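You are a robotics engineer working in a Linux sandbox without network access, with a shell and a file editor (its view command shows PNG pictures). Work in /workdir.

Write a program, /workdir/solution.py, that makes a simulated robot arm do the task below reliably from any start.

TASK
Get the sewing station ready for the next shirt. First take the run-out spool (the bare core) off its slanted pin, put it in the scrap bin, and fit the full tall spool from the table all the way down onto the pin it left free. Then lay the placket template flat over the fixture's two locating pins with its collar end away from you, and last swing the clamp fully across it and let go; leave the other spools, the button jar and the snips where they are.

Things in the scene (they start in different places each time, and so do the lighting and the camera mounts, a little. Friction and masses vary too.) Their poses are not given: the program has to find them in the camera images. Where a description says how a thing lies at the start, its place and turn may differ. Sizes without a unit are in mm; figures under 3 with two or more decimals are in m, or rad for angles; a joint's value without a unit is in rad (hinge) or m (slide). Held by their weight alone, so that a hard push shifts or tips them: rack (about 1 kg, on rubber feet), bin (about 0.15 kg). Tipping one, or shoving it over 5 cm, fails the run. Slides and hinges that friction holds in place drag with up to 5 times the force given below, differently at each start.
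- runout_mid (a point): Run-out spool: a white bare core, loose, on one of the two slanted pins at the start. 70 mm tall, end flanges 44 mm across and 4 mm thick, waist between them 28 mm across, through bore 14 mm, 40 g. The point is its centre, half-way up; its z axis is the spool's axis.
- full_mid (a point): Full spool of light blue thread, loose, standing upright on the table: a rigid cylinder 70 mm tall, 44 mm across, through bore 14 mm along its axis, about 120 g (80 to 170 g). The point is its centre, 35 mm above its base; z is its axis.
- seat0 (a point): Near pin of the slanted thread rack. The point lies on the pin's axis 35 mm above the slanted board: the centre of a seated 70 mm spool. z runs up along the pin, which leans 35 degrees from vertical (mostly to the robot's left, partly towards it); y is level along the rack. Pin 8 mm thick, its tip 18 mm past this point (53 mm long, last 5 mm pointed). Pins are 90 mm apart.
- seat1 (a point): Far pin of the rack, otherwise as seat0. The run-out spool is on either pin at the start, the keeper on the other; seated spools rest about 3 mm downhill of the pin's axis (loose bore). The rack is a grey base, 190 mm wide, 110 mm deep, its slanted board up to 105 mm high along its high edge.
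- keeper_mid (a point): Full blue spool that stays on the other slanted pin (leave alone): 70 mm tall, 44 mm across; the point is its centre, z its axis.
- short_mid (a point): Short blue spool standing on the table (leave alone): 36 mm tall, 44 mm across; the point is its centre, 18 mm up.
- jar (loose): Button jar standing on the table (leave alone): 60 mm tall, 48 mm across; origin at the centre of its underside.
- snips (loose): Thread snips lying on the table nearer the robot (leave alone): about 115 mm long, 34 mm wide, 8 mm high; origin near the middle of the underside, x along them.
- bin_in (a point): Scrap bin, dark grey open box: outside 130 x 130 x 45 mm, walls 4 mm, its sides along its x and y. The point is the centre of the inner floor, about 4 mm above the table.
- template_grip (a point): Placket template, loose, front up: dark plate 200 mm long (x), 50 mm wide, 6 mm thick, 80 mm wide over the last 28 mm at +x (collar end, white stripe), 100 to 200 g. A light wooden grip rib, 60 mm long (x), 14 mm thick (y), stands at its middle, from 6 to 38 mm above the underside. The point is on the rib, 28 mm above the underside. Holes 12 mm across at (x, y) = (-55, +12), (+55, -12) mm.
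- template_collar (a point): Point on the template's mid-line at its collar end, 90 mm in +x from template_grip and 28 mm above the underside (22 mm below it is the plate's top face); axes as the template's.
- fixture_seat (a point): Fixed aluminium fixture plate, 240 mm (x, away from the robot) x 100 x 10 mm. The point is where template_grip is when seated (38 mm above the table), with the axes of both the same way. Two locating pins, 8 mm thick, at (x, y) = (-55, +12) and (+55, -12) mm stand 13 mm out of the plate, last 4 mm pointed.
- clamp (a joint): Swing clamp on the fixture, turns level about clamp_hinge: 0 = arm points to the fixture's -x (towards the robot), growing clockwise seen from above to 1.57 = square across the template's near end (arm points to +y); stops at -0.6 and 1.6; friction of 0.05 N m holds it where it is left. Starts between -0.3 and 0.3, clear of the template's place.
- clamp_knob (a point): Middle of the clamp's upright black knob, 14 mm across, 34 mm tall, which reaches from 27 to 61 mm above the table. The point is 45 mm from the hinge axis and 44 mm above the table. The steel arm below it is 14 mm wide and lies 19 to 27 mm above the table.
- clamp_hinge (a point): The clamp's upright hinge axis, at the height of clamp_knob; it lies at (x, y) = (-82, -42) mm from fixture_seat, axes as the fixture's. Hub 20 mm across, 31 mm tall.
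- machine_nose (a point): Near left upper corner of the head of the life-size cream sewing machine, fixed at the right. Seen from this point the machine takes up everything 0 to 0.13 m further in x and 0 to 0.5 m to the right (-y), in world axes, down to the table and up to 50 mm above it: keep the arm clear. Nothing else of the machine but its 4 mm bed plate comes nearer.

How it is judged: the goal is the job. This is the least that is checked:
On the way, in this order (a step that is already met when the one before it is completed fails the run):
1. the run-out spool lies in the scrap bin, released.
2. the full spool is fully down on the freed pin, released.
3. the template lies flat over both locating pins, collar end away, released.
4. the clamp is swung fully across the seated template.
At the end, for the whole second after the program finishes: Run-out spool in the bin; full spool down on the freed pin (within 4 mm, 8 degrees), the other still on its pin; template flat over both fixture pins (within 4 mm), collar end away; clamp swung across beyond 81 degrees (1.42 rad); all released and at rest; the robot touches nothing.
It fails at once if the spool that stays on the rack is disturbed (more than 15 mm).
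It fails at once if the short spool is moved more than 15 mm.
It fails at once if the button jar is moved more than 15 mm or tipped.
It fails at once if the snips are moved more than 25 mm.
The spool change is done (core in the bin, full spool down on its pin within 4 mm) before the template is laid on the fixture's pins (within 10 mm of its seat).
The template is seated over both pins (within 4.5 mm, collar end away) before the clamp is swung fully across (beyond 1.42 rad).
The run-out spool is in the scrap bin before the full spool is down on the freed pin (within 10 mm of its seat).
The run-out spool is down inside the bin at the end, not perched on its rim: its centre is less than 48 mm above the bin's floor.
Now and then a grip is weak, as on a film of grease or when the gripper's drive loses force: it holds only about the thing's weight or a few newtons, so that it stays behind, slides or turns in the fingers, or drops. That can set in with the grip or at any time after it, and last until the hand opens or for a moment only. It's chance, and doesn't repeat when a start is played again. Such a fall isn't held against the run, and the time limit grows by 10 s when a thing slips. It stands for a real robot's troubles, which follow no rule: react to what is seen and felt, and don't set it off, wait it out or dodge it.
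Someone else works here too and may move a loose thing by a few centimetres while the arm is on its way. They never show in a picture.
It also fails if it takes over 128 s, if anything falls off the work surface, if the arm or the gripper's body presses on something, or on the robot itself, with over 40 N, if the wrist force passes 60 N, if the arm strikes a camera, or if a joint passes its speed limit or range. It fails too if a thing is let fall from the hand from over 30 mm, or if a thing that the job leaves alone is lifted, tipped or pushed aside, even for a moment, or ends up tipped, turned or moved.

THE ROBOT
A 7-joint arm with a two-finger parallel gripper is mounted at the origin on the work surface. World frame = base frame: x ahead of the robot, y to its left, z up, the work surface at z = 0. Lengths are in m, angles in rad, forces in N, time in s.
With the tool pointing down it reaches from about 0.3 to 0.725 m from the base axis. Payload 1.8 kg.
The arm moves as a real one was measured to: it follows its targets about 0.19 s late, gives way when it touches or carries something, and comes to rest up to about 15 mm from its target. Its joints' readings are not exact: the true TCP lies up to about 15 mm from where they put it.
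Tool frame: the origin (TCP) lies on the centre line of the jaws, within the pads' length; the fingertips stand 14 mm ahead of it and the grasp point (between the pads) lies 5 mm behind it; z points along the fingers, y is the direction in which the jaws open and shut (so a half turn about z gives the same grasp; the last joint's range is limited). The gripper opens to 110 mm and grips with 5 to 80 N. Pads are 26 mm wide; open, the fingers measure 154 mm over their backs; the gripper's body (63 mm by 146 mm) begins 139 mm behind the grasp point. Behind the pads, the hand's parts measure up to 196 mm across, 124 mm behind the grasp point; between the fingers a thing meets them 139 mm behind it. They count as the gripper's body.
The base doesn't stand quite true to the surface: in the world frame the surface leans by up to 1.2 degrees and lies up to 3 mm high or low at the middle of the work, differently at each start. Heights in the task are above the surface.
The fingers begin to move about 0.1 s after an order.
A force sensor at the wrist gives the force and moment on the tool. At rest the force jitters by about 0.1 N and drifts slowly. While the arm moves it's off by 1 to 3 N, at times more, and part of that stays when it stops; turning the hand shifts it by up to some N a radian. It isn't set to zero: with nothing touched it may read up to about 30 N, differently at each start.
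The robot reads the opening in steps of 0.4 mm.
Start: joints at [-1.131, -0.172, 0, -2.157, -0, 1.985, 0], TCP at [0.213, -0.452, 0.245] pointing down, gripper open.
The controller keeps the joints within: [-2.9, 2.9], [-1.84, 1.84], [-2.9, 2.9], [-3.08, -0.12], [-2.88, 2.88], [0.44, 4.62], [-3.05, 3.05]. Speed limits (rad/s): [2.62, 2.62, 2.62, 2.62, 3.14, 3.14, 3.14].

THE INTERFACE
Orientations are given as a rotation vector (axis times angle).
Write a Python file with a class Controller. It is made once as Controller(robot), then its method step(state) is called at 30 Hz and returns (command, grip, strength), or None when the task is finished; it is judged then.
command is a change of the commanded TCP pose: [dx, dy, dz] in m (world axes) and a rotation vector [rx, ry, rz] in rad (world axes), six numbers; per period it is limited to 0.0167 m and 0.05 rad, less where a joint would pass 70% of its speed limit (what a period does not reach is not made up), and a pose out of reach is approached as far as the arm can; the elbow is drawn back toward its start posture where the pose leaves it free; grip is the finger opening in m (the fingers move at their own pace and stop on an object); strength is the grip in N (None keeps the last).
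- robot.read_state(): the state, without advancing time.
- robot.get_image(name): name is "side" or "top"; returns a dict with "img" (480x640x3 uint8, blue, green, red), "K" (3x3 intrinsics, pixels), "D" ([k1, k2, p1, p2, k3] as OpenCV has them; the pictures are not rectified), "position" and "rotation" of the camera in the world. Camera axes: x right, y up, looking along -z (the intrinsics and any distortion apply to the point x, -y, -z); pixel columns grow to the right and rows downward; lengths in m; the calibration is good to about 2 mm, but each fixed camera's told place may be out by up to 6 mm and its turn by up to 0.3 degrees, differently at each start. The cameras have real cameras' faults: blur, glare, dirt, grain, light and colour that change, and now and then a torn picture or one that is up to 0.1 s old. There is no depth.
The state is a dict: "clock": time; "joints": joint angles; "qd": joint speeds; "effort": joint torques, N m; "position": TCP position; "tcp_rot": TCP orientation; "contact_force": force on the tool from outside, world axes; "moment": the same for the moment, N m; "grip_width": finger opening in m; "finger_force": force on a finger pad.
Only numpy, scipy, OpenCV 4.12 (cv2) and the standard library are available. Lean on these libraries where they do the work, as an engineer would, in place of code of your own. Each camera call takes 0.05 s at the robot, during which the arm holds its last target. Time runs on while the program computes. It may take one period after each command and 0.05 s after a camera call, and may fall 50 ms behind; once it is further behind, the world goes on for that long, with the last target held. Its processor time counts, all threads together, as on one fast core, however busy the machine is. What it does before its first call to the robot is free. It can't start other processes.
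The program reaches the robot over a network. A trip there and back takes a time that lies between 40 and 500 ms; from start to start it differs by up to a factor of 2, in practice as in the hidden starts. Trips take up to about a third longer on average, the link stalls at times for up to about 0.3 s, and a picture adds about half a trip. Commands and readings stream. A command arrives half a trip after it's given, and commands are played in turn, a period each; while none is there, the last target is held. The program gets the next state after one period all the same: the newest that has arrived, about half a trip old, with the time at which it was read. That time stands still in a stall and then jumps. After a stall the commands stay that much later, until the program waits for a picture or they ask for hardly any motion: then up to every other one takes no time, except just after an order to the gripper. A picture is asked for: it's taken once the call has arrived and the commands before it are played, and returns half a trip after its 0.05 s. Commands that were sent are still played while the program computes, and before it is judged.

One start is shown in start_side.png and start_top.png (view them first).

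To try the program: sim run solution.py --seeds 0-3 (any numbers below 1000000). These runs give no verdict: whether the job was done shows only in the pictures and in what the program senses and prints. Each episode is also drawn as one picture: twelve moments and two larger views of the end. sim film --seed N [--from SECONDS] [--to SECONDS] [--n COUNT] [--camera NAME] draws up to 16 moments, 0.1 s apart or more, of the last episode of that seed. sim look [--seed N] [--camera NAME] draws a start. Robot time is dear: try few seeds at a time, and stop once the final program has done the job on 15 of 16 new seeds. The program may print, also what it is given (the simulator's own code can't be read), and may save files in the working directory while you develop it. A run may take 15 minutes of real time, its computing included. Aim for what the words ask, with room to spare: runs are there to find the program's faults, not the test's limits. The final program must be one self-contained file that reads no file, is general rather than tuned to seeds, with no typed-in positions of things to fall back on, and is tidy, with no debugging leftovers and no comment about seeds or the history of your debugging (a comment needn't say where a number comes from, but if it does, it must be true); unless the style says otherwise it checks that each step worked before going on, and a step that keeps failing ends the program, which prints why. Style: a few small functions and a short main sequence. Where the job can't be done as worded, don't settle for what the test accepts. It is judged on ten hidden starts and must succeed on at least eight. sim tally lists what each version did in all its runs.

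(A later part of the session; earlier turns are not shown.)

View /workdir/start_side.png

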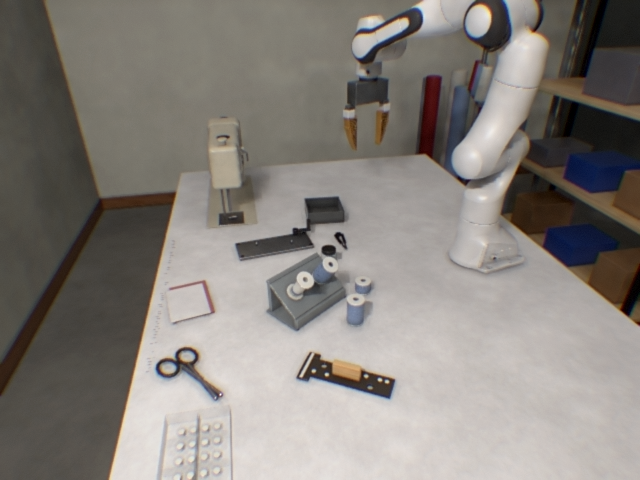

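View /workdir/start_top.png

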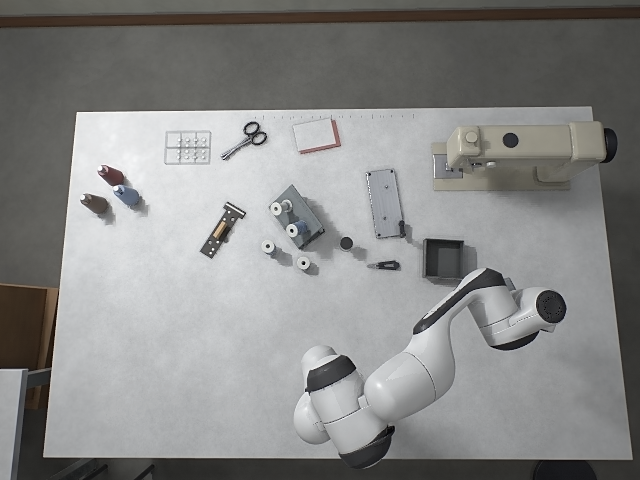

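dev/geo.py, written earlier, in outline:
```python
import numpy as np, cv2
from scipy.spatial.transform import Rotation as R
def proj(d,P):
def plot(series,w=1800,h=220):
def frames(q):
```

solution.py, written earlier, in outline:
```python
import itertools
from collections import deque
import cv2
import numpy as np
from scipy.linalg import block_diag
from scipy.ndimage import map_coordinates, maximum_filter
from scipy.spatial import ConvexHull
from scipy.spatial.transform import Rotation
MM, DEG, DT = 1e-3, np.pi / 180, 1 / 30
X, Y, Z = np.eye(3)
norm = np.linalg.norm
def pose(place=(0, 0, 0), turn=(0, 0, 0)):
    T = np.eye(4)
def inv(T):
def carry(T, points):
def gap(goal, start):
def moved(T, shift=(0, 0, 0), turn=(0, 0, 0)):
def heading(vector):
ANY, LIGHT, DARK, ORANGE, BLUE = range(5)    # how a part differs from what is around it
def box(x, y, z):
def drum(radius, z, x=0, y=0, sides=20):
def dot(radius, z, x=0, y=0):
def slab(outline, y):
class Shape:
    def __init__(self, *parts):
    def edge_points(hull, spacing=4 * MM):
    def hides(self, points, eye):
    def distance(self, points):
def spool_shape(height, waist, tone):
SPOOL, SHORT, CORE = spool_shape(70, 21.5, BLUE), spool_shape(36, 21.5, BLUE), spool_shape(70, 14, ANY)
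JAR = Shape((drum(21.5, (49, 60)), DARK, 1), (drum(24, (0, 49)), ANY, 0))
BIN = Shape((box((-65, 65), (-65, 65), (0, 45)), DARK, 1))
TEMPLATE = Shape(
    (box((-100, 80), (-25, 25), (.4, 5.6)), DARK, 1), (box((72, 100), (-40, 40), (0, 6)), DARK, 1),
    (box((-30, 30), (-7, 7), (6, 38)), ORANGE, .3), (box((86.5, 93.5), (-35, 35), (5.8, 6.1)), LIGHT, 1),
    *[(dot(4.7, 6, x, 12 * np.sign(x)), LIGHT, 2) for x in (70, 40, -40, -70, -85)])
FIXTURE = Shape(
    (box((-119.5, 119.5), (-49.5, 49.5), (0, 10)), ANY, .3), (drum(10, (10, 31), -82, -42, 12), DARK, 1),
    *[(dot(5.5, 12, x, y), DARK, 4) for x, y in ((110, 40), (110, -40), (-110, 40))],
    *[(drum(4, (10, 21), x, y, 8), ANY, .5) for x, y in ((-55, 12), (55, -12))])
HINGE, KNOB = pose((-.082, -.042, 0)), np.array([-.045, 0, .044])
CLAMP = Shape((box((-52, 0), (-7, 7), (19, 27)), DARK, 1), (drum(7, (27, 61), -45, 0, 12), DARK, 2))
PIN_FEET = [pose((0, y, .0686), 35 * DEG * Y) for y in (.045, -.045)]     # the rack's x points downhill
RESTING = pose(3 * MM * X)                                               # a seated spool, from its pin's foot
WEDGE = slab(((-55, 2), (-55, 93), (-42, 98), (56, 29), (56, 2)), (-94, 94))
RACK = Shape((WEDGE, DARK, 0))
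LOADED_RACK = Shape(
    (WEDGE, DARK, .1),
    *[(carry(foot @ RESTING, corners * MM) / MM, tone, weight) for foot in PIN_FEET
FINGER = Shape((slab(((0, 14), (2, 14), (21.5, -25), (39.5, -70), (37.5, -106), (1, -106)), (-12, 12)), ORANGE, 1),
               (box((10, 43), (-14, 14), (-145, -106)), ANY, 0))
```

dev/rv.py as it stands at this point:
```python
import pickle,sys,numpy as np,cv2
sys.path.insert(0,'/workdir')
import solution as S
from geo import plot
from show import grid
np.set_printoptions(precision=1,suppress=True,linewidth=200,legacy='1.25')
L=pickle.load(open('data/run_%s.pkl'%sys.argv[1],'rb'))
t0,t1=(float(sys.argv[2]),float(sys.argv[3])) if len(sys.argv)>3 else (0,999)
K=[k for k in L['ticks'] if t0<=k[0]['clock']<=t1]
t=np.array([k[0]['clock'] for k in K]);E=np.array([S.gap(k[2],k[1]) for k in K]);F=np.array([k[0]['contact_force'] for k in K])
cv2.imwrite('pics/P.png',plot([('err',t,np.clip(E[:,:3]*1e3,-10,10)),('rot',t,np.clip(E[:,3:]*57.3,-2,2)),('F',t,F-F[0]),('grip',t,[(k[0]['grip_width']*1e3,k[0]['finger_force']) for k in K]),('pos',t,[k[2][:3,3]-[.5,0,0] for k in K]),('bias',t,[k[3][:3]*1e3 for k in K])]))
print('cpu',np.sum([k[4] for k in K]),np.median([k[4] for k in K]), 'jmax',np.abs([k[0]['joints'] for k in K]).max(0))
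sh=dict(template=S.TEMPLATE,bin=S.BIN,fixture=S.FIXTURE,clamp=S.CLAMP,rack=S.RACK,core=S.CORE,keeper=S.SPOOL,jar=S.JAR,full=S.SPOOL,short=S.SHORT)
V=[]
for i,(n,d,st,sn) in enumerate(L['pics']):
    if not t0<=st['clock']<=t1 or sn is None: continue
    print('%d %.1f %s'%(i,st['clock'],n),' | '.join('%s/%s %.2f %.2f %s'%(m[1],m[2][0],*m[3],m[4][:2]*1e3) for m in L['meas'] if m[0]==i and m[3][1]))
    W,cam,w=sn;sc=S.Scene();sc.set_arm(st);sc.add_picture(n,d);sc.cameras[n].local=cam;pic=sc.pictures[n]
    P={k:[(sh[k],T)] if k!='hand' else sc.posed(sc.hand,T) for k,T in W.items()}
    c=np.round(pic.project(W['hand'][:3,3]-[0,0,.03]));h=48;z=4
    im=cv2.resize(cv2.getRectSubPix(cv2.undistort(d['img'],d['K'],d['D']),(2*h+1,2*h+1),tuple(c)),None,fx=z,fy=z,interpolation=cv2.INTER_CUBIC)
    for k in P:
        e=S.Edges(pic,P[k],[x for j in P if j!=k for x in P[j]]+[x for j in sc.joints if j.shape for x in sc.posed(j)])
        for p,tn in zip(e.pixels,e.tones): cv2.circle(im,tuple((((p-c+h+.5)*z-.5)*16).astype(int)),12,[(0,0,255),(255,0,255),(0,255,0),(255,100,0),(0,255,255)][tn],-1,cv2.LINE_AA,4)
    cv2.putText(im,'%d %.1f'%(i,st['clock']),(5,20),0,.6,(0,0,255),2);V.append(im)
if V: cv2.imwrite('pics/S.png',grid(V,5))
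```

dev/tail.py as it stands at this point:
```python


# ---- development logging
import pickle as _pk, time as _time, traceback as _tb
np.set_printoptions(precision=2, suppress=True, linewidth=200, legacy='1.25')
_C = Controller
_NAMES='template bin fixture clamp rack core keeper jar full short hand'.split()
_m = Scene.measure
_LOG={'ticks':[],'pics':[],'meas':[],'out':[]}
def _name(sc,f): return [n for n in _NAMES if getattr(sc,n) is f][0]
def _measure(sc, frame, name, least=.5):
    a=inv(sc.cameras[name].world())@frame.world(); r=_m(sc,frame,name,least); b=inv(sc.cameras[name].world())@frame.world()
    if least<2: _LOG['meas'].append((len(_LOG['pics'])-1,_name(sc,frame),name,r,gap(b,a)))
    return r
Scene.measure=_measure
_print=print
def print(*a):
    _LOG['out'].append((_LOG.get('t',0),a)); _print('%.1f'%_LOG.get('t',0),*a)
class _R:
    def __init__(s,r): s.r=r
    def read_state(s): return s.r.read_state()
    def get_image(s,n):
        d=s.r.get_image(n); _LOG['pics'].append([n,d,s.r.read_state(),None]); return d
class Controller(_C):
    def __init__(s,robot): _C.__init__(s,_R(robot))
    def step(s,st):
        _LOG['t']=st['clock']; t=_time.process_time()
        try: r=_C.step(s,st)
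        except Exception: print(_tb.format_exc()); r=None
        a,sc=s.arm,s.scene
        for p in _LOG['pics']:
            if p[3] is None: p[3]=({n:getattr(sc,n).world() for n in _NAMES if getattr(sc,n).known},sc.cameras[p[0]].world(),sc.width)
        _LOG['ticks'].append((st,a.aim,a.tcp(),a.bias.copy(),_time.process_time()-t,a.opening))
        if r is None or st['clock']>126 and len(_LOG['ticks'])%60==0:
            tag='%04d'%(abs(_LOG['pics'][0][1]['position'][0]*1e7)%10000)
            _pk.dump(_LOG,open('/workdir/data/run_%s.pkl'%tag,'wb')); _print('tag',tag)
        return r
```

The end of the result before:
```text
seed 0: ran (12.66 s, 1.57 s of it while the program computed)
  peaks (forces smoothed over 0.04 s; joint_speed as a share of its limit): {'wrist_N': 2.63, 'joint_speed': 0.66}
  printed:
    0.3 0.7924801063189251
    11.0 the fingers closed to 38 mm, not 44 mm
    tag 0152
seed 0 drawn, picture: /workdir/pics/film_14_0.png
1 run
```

```bash
cd /workdir; python3 dev/rv.py 0152
```

View /workdir/pics/P.png

View /workdir/pics/S.png

View /workdir/pics/film_14_0.png

```text
Traceback (most recent call last):
  File "/workdir/dev/rv.py", line 7, in <module>
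    L=pickle.load(open('data/run_%s.pkl'%sys.argv[1],'rb'))
ModuleNotFoundError: No module named 'program'
```

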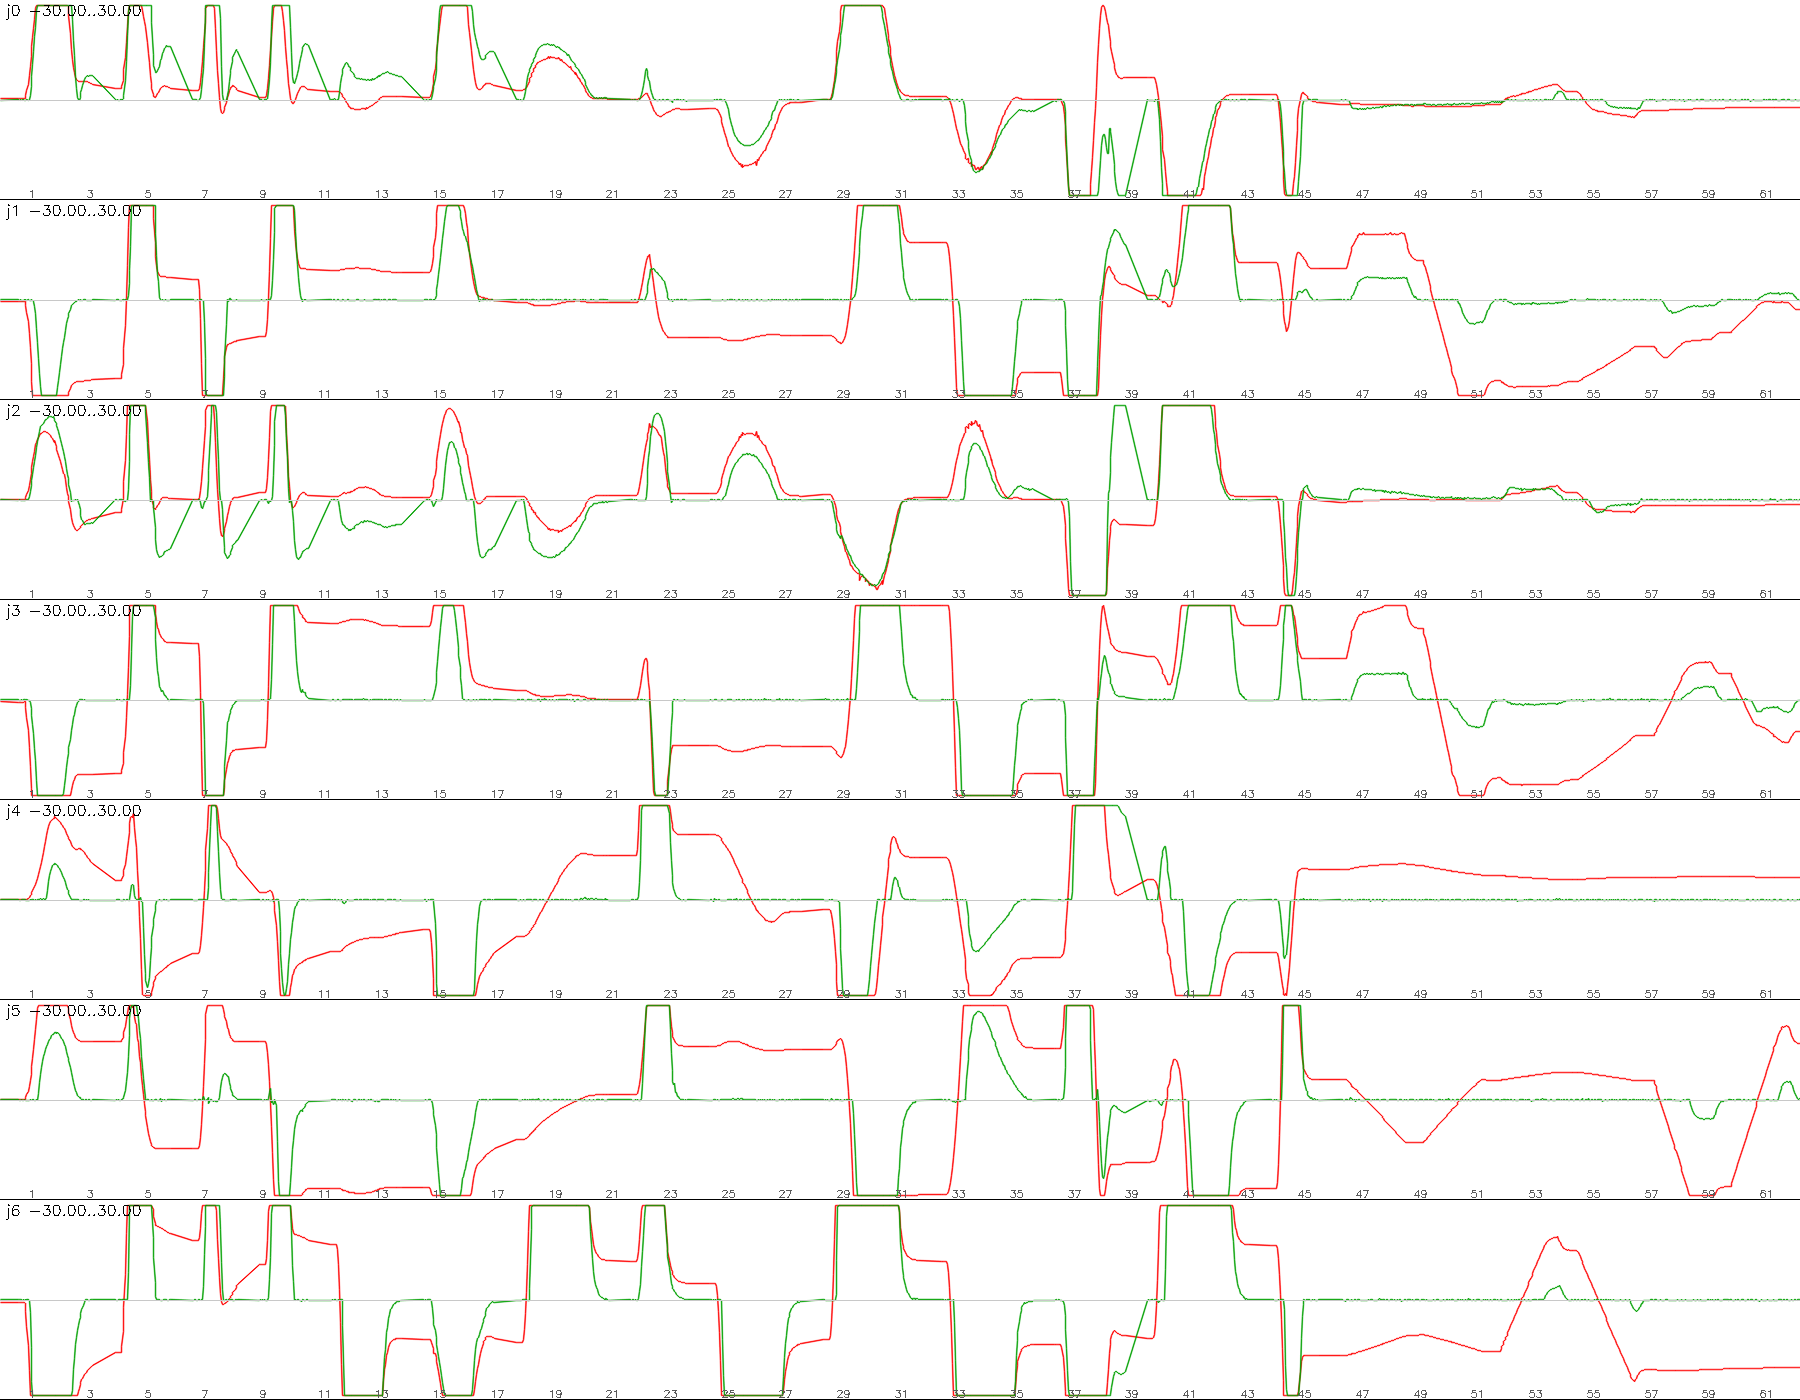

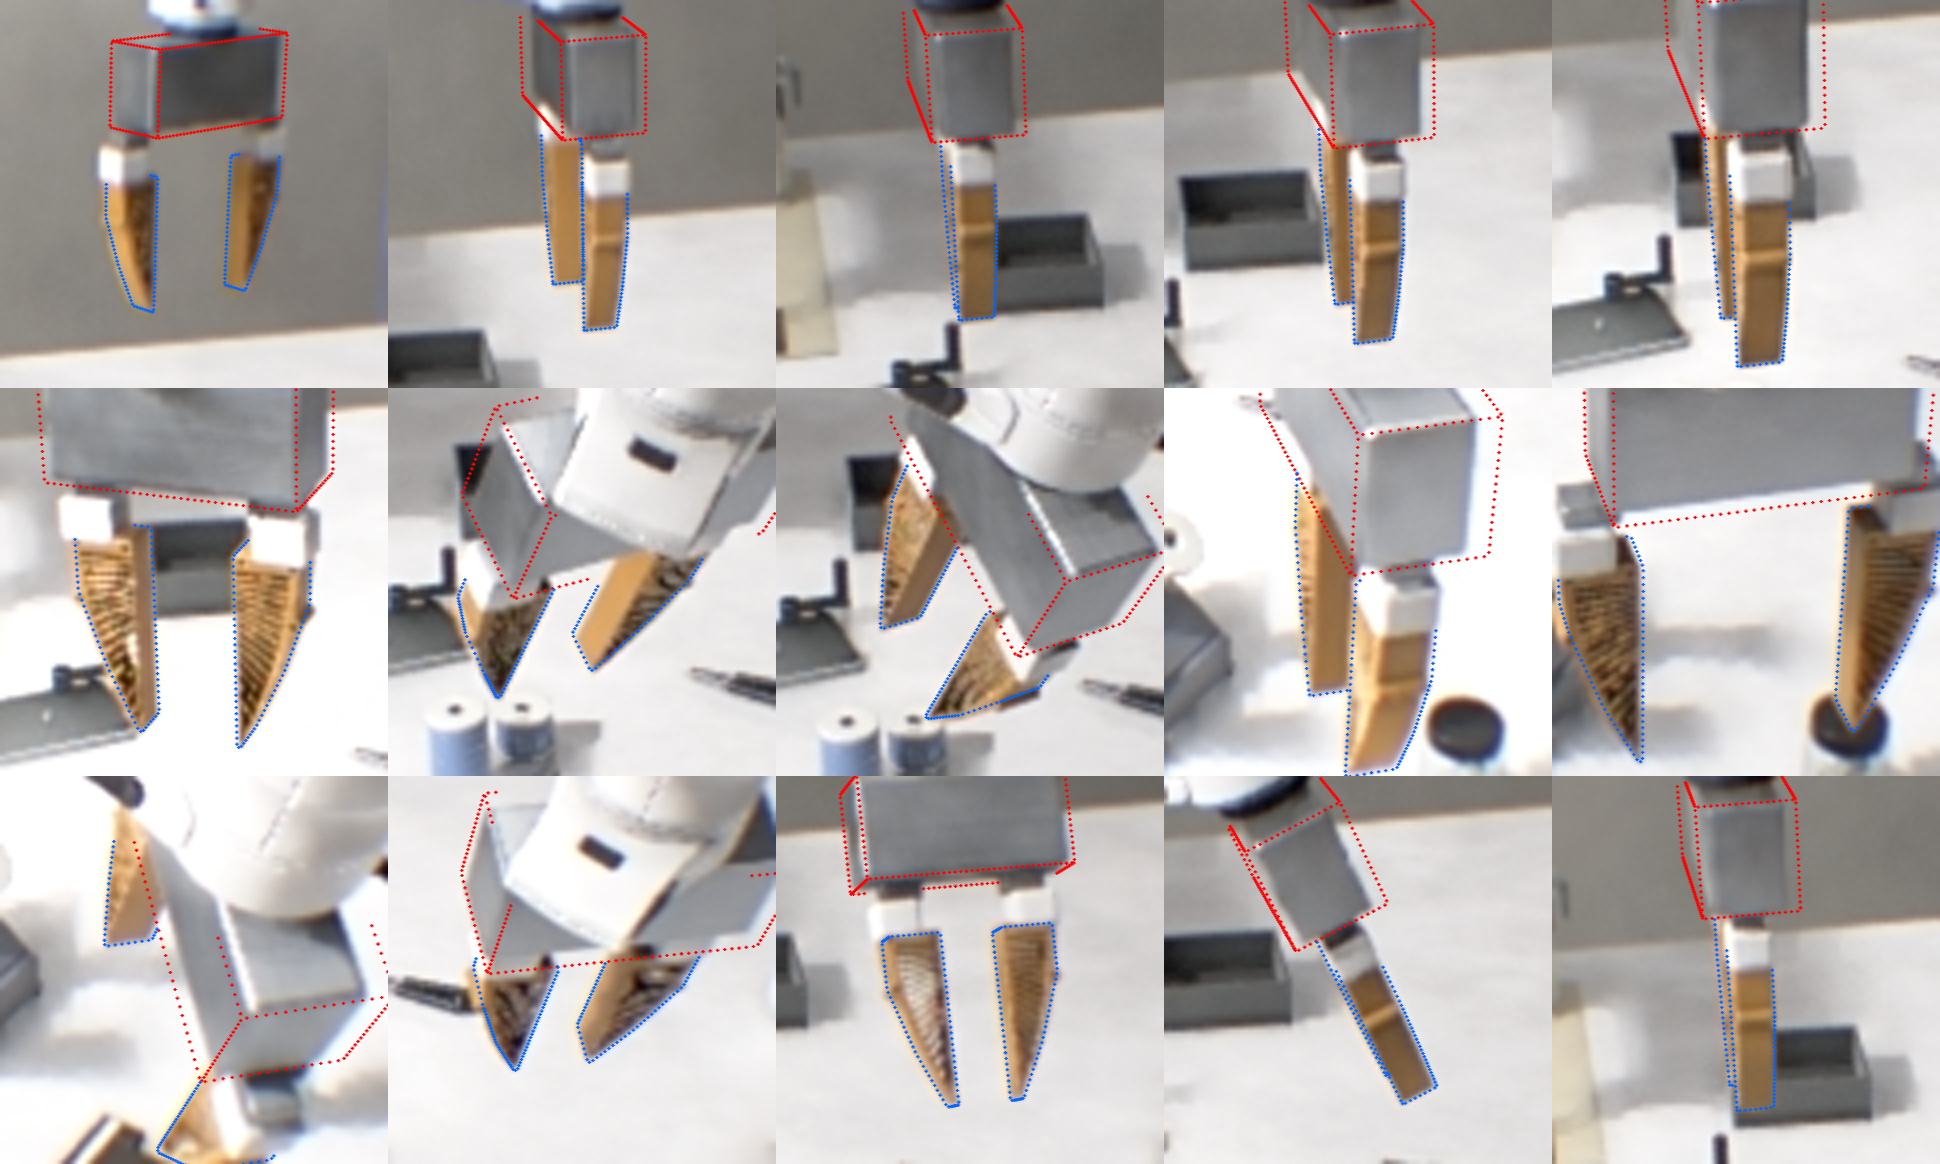

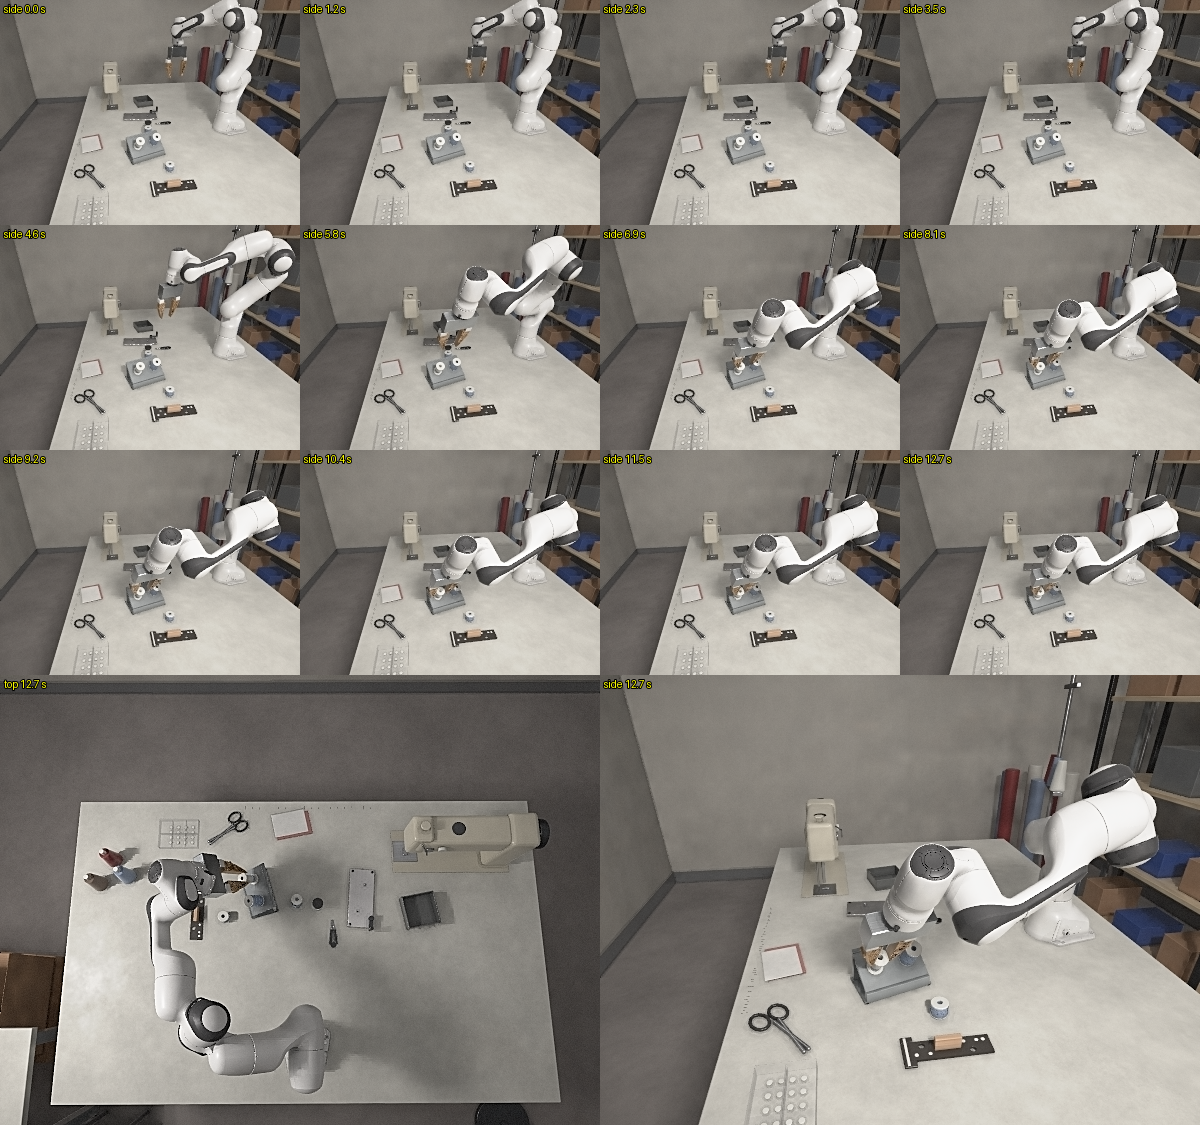

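```bash
cd /workdir; sed -i "s/^import solution as S/import solution as S;sys.modules['program']=S/" dev/rv.py; sed -i "s/_LOG\['out'\].append((_LOG.get('t',0),a))/_LOG['out'].append((_LOG.get('t',0),str(a)))/" dev/tail.py; python3 dev/rv.py 0152
```

View /workdir/pics/P.png

View /workdir/pics/S.png

```text
cpu 1.7387629329999998 0.0 jmax [1.6 1.  2.  2.6 0.4 2.2 1.7]
0 0.8 top 
1 1.3 side hand/s 0.74 0.96 [-2.3 10.8] | template/t 0.93 1.00 [-0.5  0.9] | template/s 0.91 1.00 [10.  -7.1] | bin/t 0.81 1.00 [-0.4 -0.7] | bin/s 0.97 1.00 [-2.4  2.3] | rack/t 0.93 1.00 [-0.4  0.1] | rack/s 0.90 1.00 [0.  1.3] | fixture/t 0.87 1.00 [ 0.8 -0.3] | fixture/s 0.72 1.00 [ 0.4 -0. ] | clamp/t 0.77 0.87 [0.2 0.1] | clamp/s 0.88 0.90 [0.1 0. ] | jar/t 0.97 1.00 [0.6 0.2] | jar/s 0.96 1.00 [0.5 0. ] | full/t 0.89 1.00 [ 0.1 -0. ] | full/s 0.87 0.78 [ 0.1 -0.1] | short/t 0.90 1.00 [ 0.2 -0.5] | short/s 0.82 1.00 [-0.  -0.1]
2 7.0 side hand/s 0.71 0.81 [7.1 7.4]
3 7.4 top hand/t 0.87 0.79 [ 2.7 -0.9] | core/s 0.85 0.77 [-0.1  0. ] | core/t 0.94 1.00 [0.2 0.3]
```

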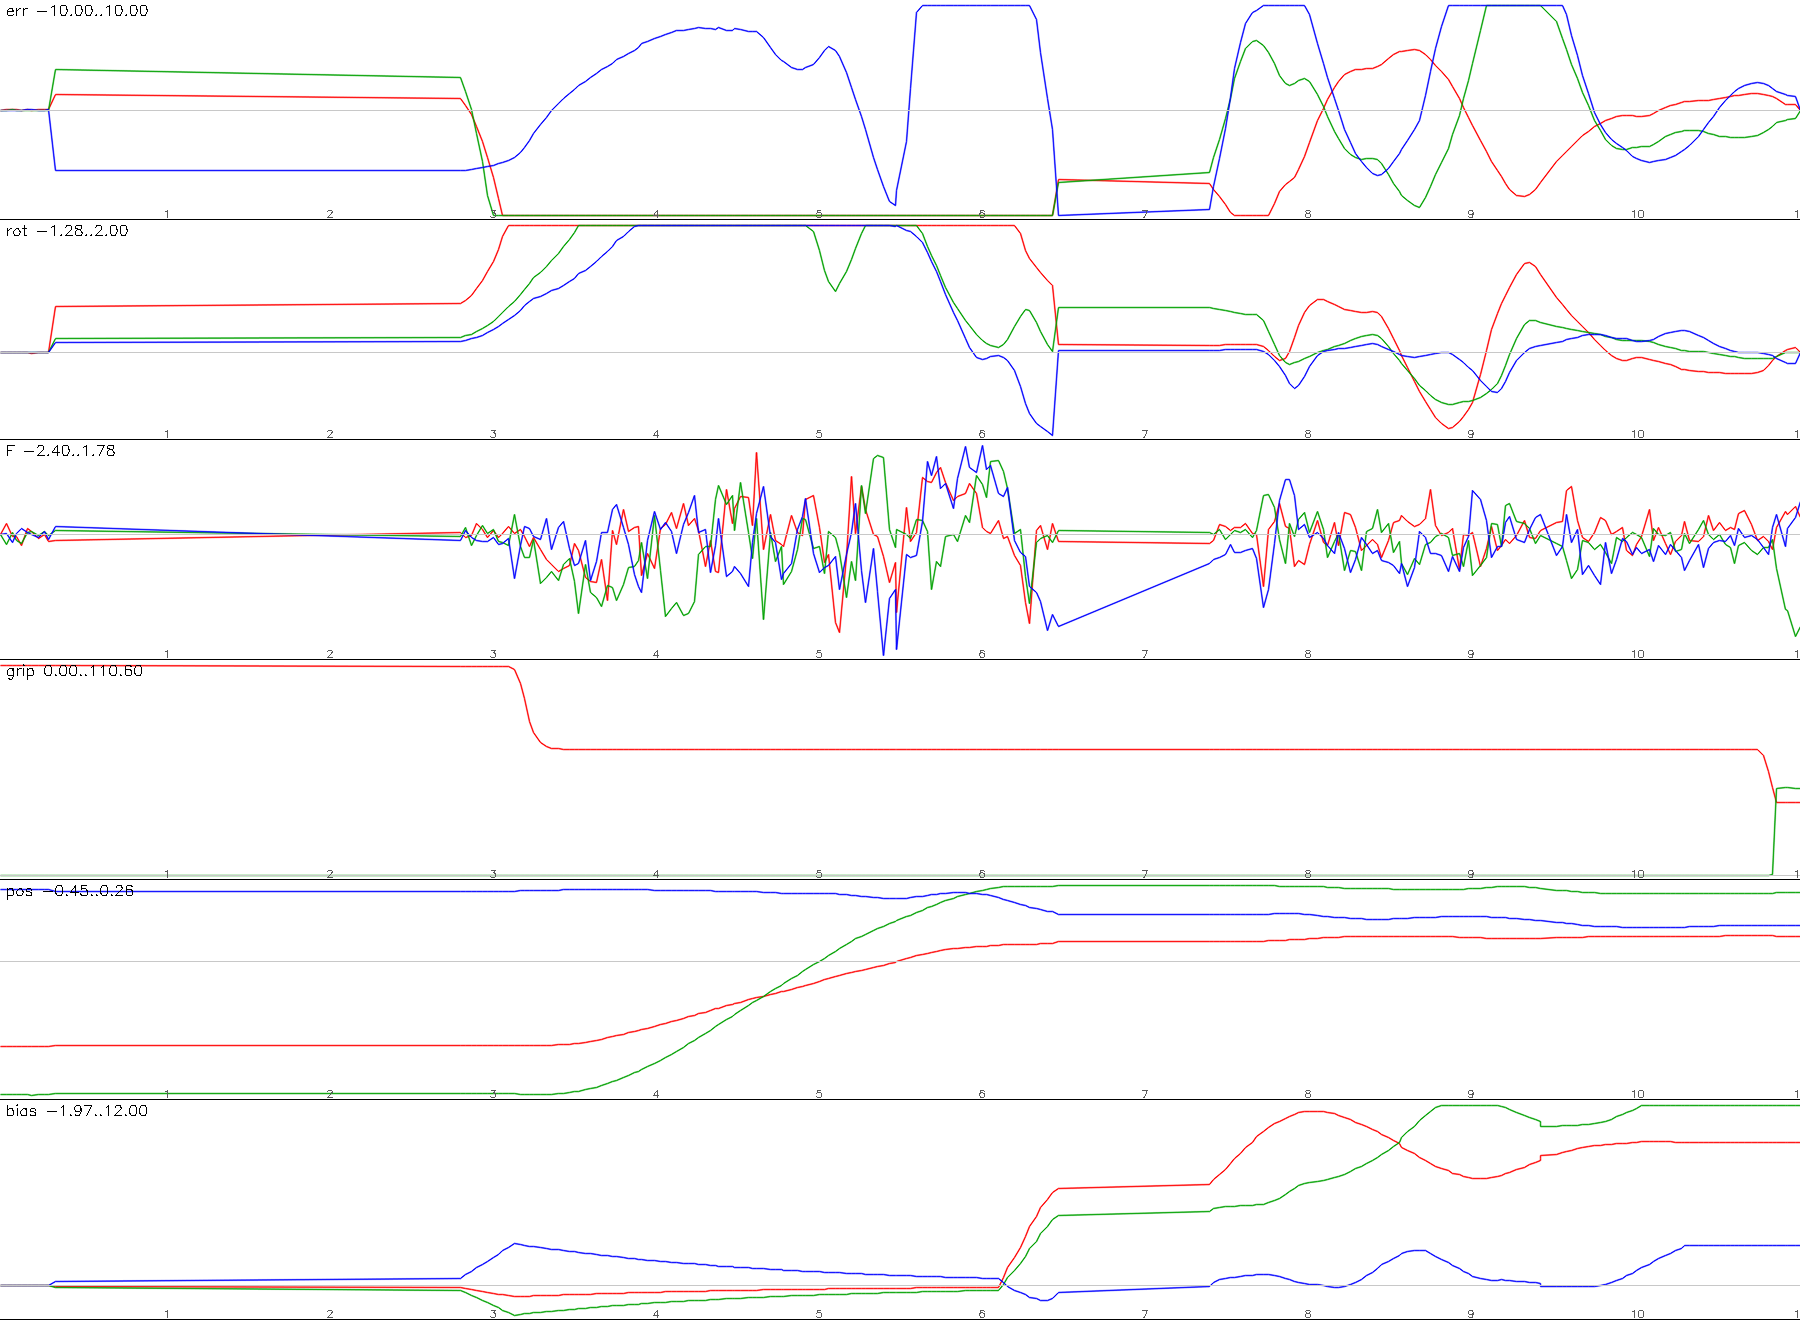

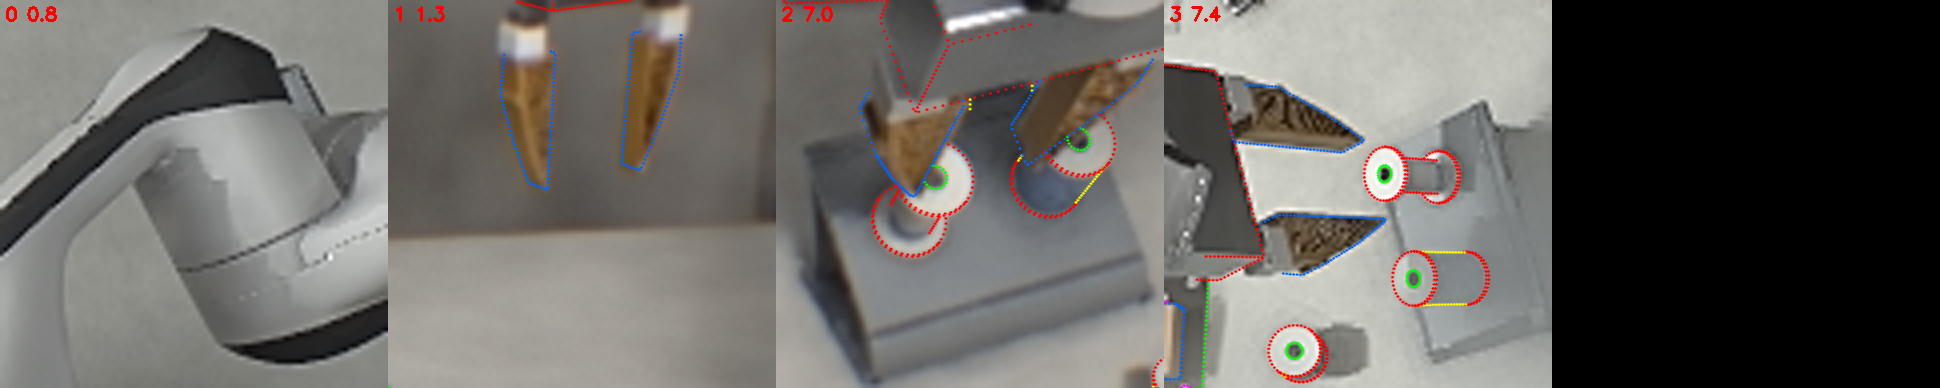

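```bash
cd /workdir; cat > dev/v5.py <<'E'
import pickle,sys,glob,numpy as np,cv2
sys.path.insert(0,'/workdir')
import solution as S;sys.modules['program']=S
from geo import *
np.set_printoptions(precision=2,suppress=True,linewidth=200,legacy='1.25')
L=pickle.load(open('data/run_0152.pkl','rb'))
for k in L['ticks'][14::8]: print('%.2f'%k[0]['clock'],k[0]['joints'],k[0]['qd'],k[0]['position'])
log,pics=pickle.load(open(sorted(glob.glob('data/ex_*'))[0],'rb'))
t=np.array([l[0]['clock'] for l in log]);Q=np.array([l[0]['joints'] for l in log])
cv2.imwrite('pics/P.png',plot([('q',t,Q)],h=700))
E
python3 dev/v5.py
```

View /workdir/pics/P.png

```text
0.34 [-1.13 -0.17  0.   -2.16 -0.    1.99 -0.  ] [ 0.  0.  0.  0.  0. -0.  0.] [ 0.21 -0.45  0.24]
3.06 [-1.13 -0.17  0.   -2.16  0.    1.99 -0.  ] [-0. -0.  0.  0. -0. -0.  0.] [ 0.21 -0.45  0.24]
3.32 [-1.13 -0.17  0.   -2.16 -0.    1.99  0.  ] [-0.   -0.06  0.03 -0.04 -0.    0.04  0.05] [ 0.21 -0.45  0.25]
3.59 [-1.12 -0.22  0.02 -2.21 -0.    2.01  0.05] [ 0.12 -0.31  0.15 -0.34  0.04  0.13  0.28] [ 0.23 -0.44  0.25]
3.86 [-1.07 -0.33  0.09 -2.33  0.01  2.06  0.15] [ 0.23 -0.53  0.31 -0.54  0.08  0.16  0.51] [ 0.26 -0.39  0.25]
4.12 [-0.99 -0.49  0.19 -2.47  0.05  2.09  0.31] [ 0.37 -0.61  0.46 -0.53  0.16  0.13  0.73] [ 0.3  -0.32  0.25]
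4.39 [-0.87 -0.64  0.34 -2.59  0.1   2.12  0.54] [ 0.5  -0.47  0.65 -0.3   0.19  0.07  0.98] [ 0.34 -0.22  0.24]
4.64 [-0.75 -0.72  0.52 -2.62  0.13  2.14  0.81] [ 0.45 -0.14  0.77  0.    0.07  0.09  1.15] [ 0.38 -0.13  0.24]
4.92 [-0.67 -0.71  0.76 -2.57  0.13  2.15  1.14] [ 0.04  0.21  0.92  0.42 -0.08  0.    1.12] [ 0.42 -0.04  0.23]
5.19 [-0.73 -0.58  1.03 -2.39  0.03  2.13  1.45] [-0.58  0.74  1.26  0.89 -0.6  -0.31  1.19] [0.46 0.06 0.23]
5.46 [-1.02 -0.4   1.45 -2.15 -0.12  2.03  1.7 ] [-1.5   0.33  1.72  0.84 -0.16 -0.27  0.5 ] [0.5  0.13 0.22]
5.72 [-1.35 -0.44  1.78 -1.92 -0.07  1.95  1.74] [-0.84 -0.47  0.78  0.89  0.45 -0.38  0.  ] [0.53 0.19 0.23]
5.99 [-1.49 -0.61  1.91 -1.72  0.04  1.86  1.74] [-0.32 -0.65  0.24  0.57  0.36 -0.24 -0.  ] [0.55 0.23 0.23]
6.26 [-1.55 -0.76  1.95 -1.64  0.14  1.84  1.73] [-0.11 -0.48  0.06  0.05  0.34 -0.   -0.  ] [0.56 0.25 0.19]
7.42 [-1.57 -0.89  1.93 -1.6   0.23  1.86  1.68] [-0. -0. -0.  0.  0. -0. -0.] [0.57 0.26 0.17]
7.68 [-1.57 -0.89  1.93 -1.6   0.23  1.86  1.68] [-0. -0. -0. -0.  0.  0. -0.] [0.57 0.26 0.17]
7.94 [-1.57 -0.9   1.92 -1.6   0.25  1.86  1.68] [-0.06 -0.05  0.    0.    0.18  0.09 -0.09] [0.58 0.25 0.17]
8.21 [-1.59 -0.93  1.92 -1.6   0.28  1.89  1.64] [-0.05 -0.11 -0.   -0.01  0.09  0.06 -0.07] [0.59 0.25 0.16]
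8.47 [-1.6  -0.95  1.91 -1.6   0.3   1.9   1.63] [ 0.02 -0.06 -0.05  0.   -0.01  0.    0.  ] [0.59 0.24 0.15]
8.74 [-1.58 -0.97  1.89 -1.6   0.3   1.89  1.63] [ 0.07 -0.06 -0.08 -0.   -0.   -0.03 -0.  ] [0.59 0.24 0.16]
9.01 [-1.56 -0.98  1.87 -1.6   0.31  1.88  1.63] [ 0.05  0.   -0.06  0.    0.07 -0.06  0.  ] [0.59 0.24 0.16]
9.26 [-1.56 -0.98  1.87 -1.6   0.35  1.88  1.62] [-0.   -0.    0.   -0.07  0.14  0.05 -0.19] [0.58 0.25 0.16]
9.55 [-1.56 -1.    1.87 -1.64  0.37  1.91  1.59] [-0.02 -0.11  0.02 -0.11  0.06  0.14 -0.06] [0.59 0.24 0.14]
9.82 [-1.57 -1.02  1.87 -1.66  0.38  1.94  1.58] [-0.01 -0.07  0.   -0.04  0.03  0.06 -0.02] [0.59 0.23 0.13]
10.07 [-1.57 -1.03  1.87 -1.66  0.39  1.95  1.58] [ 0.   -0.02  0.   -0.    0.02  0.   -0.  ] [0.59 0.23 0.12]
10.33 [-1.57 -1.04  1.87 -1.66  0.39  1.95  1.58] [-0.   -0.01 -0.02  0.03 -0.   -0.03  0.  ] [0.59 0.23 0.12]
10.62 [-1.57 -1.04  1.86 -1.65  0.39  1.93  1.58] [ 0.   -0.   -0.02  0.02  0.   -0.03 -0.  ] [0.59 0.23 0.13]
10.88 [-1.57 -1.04  1.86 -1.65  0.39  1.93  1.58] [ 0.   -0.   -0.    0.    0.06 -0.01  0.  ] [0.59 0.23 0.13]
```

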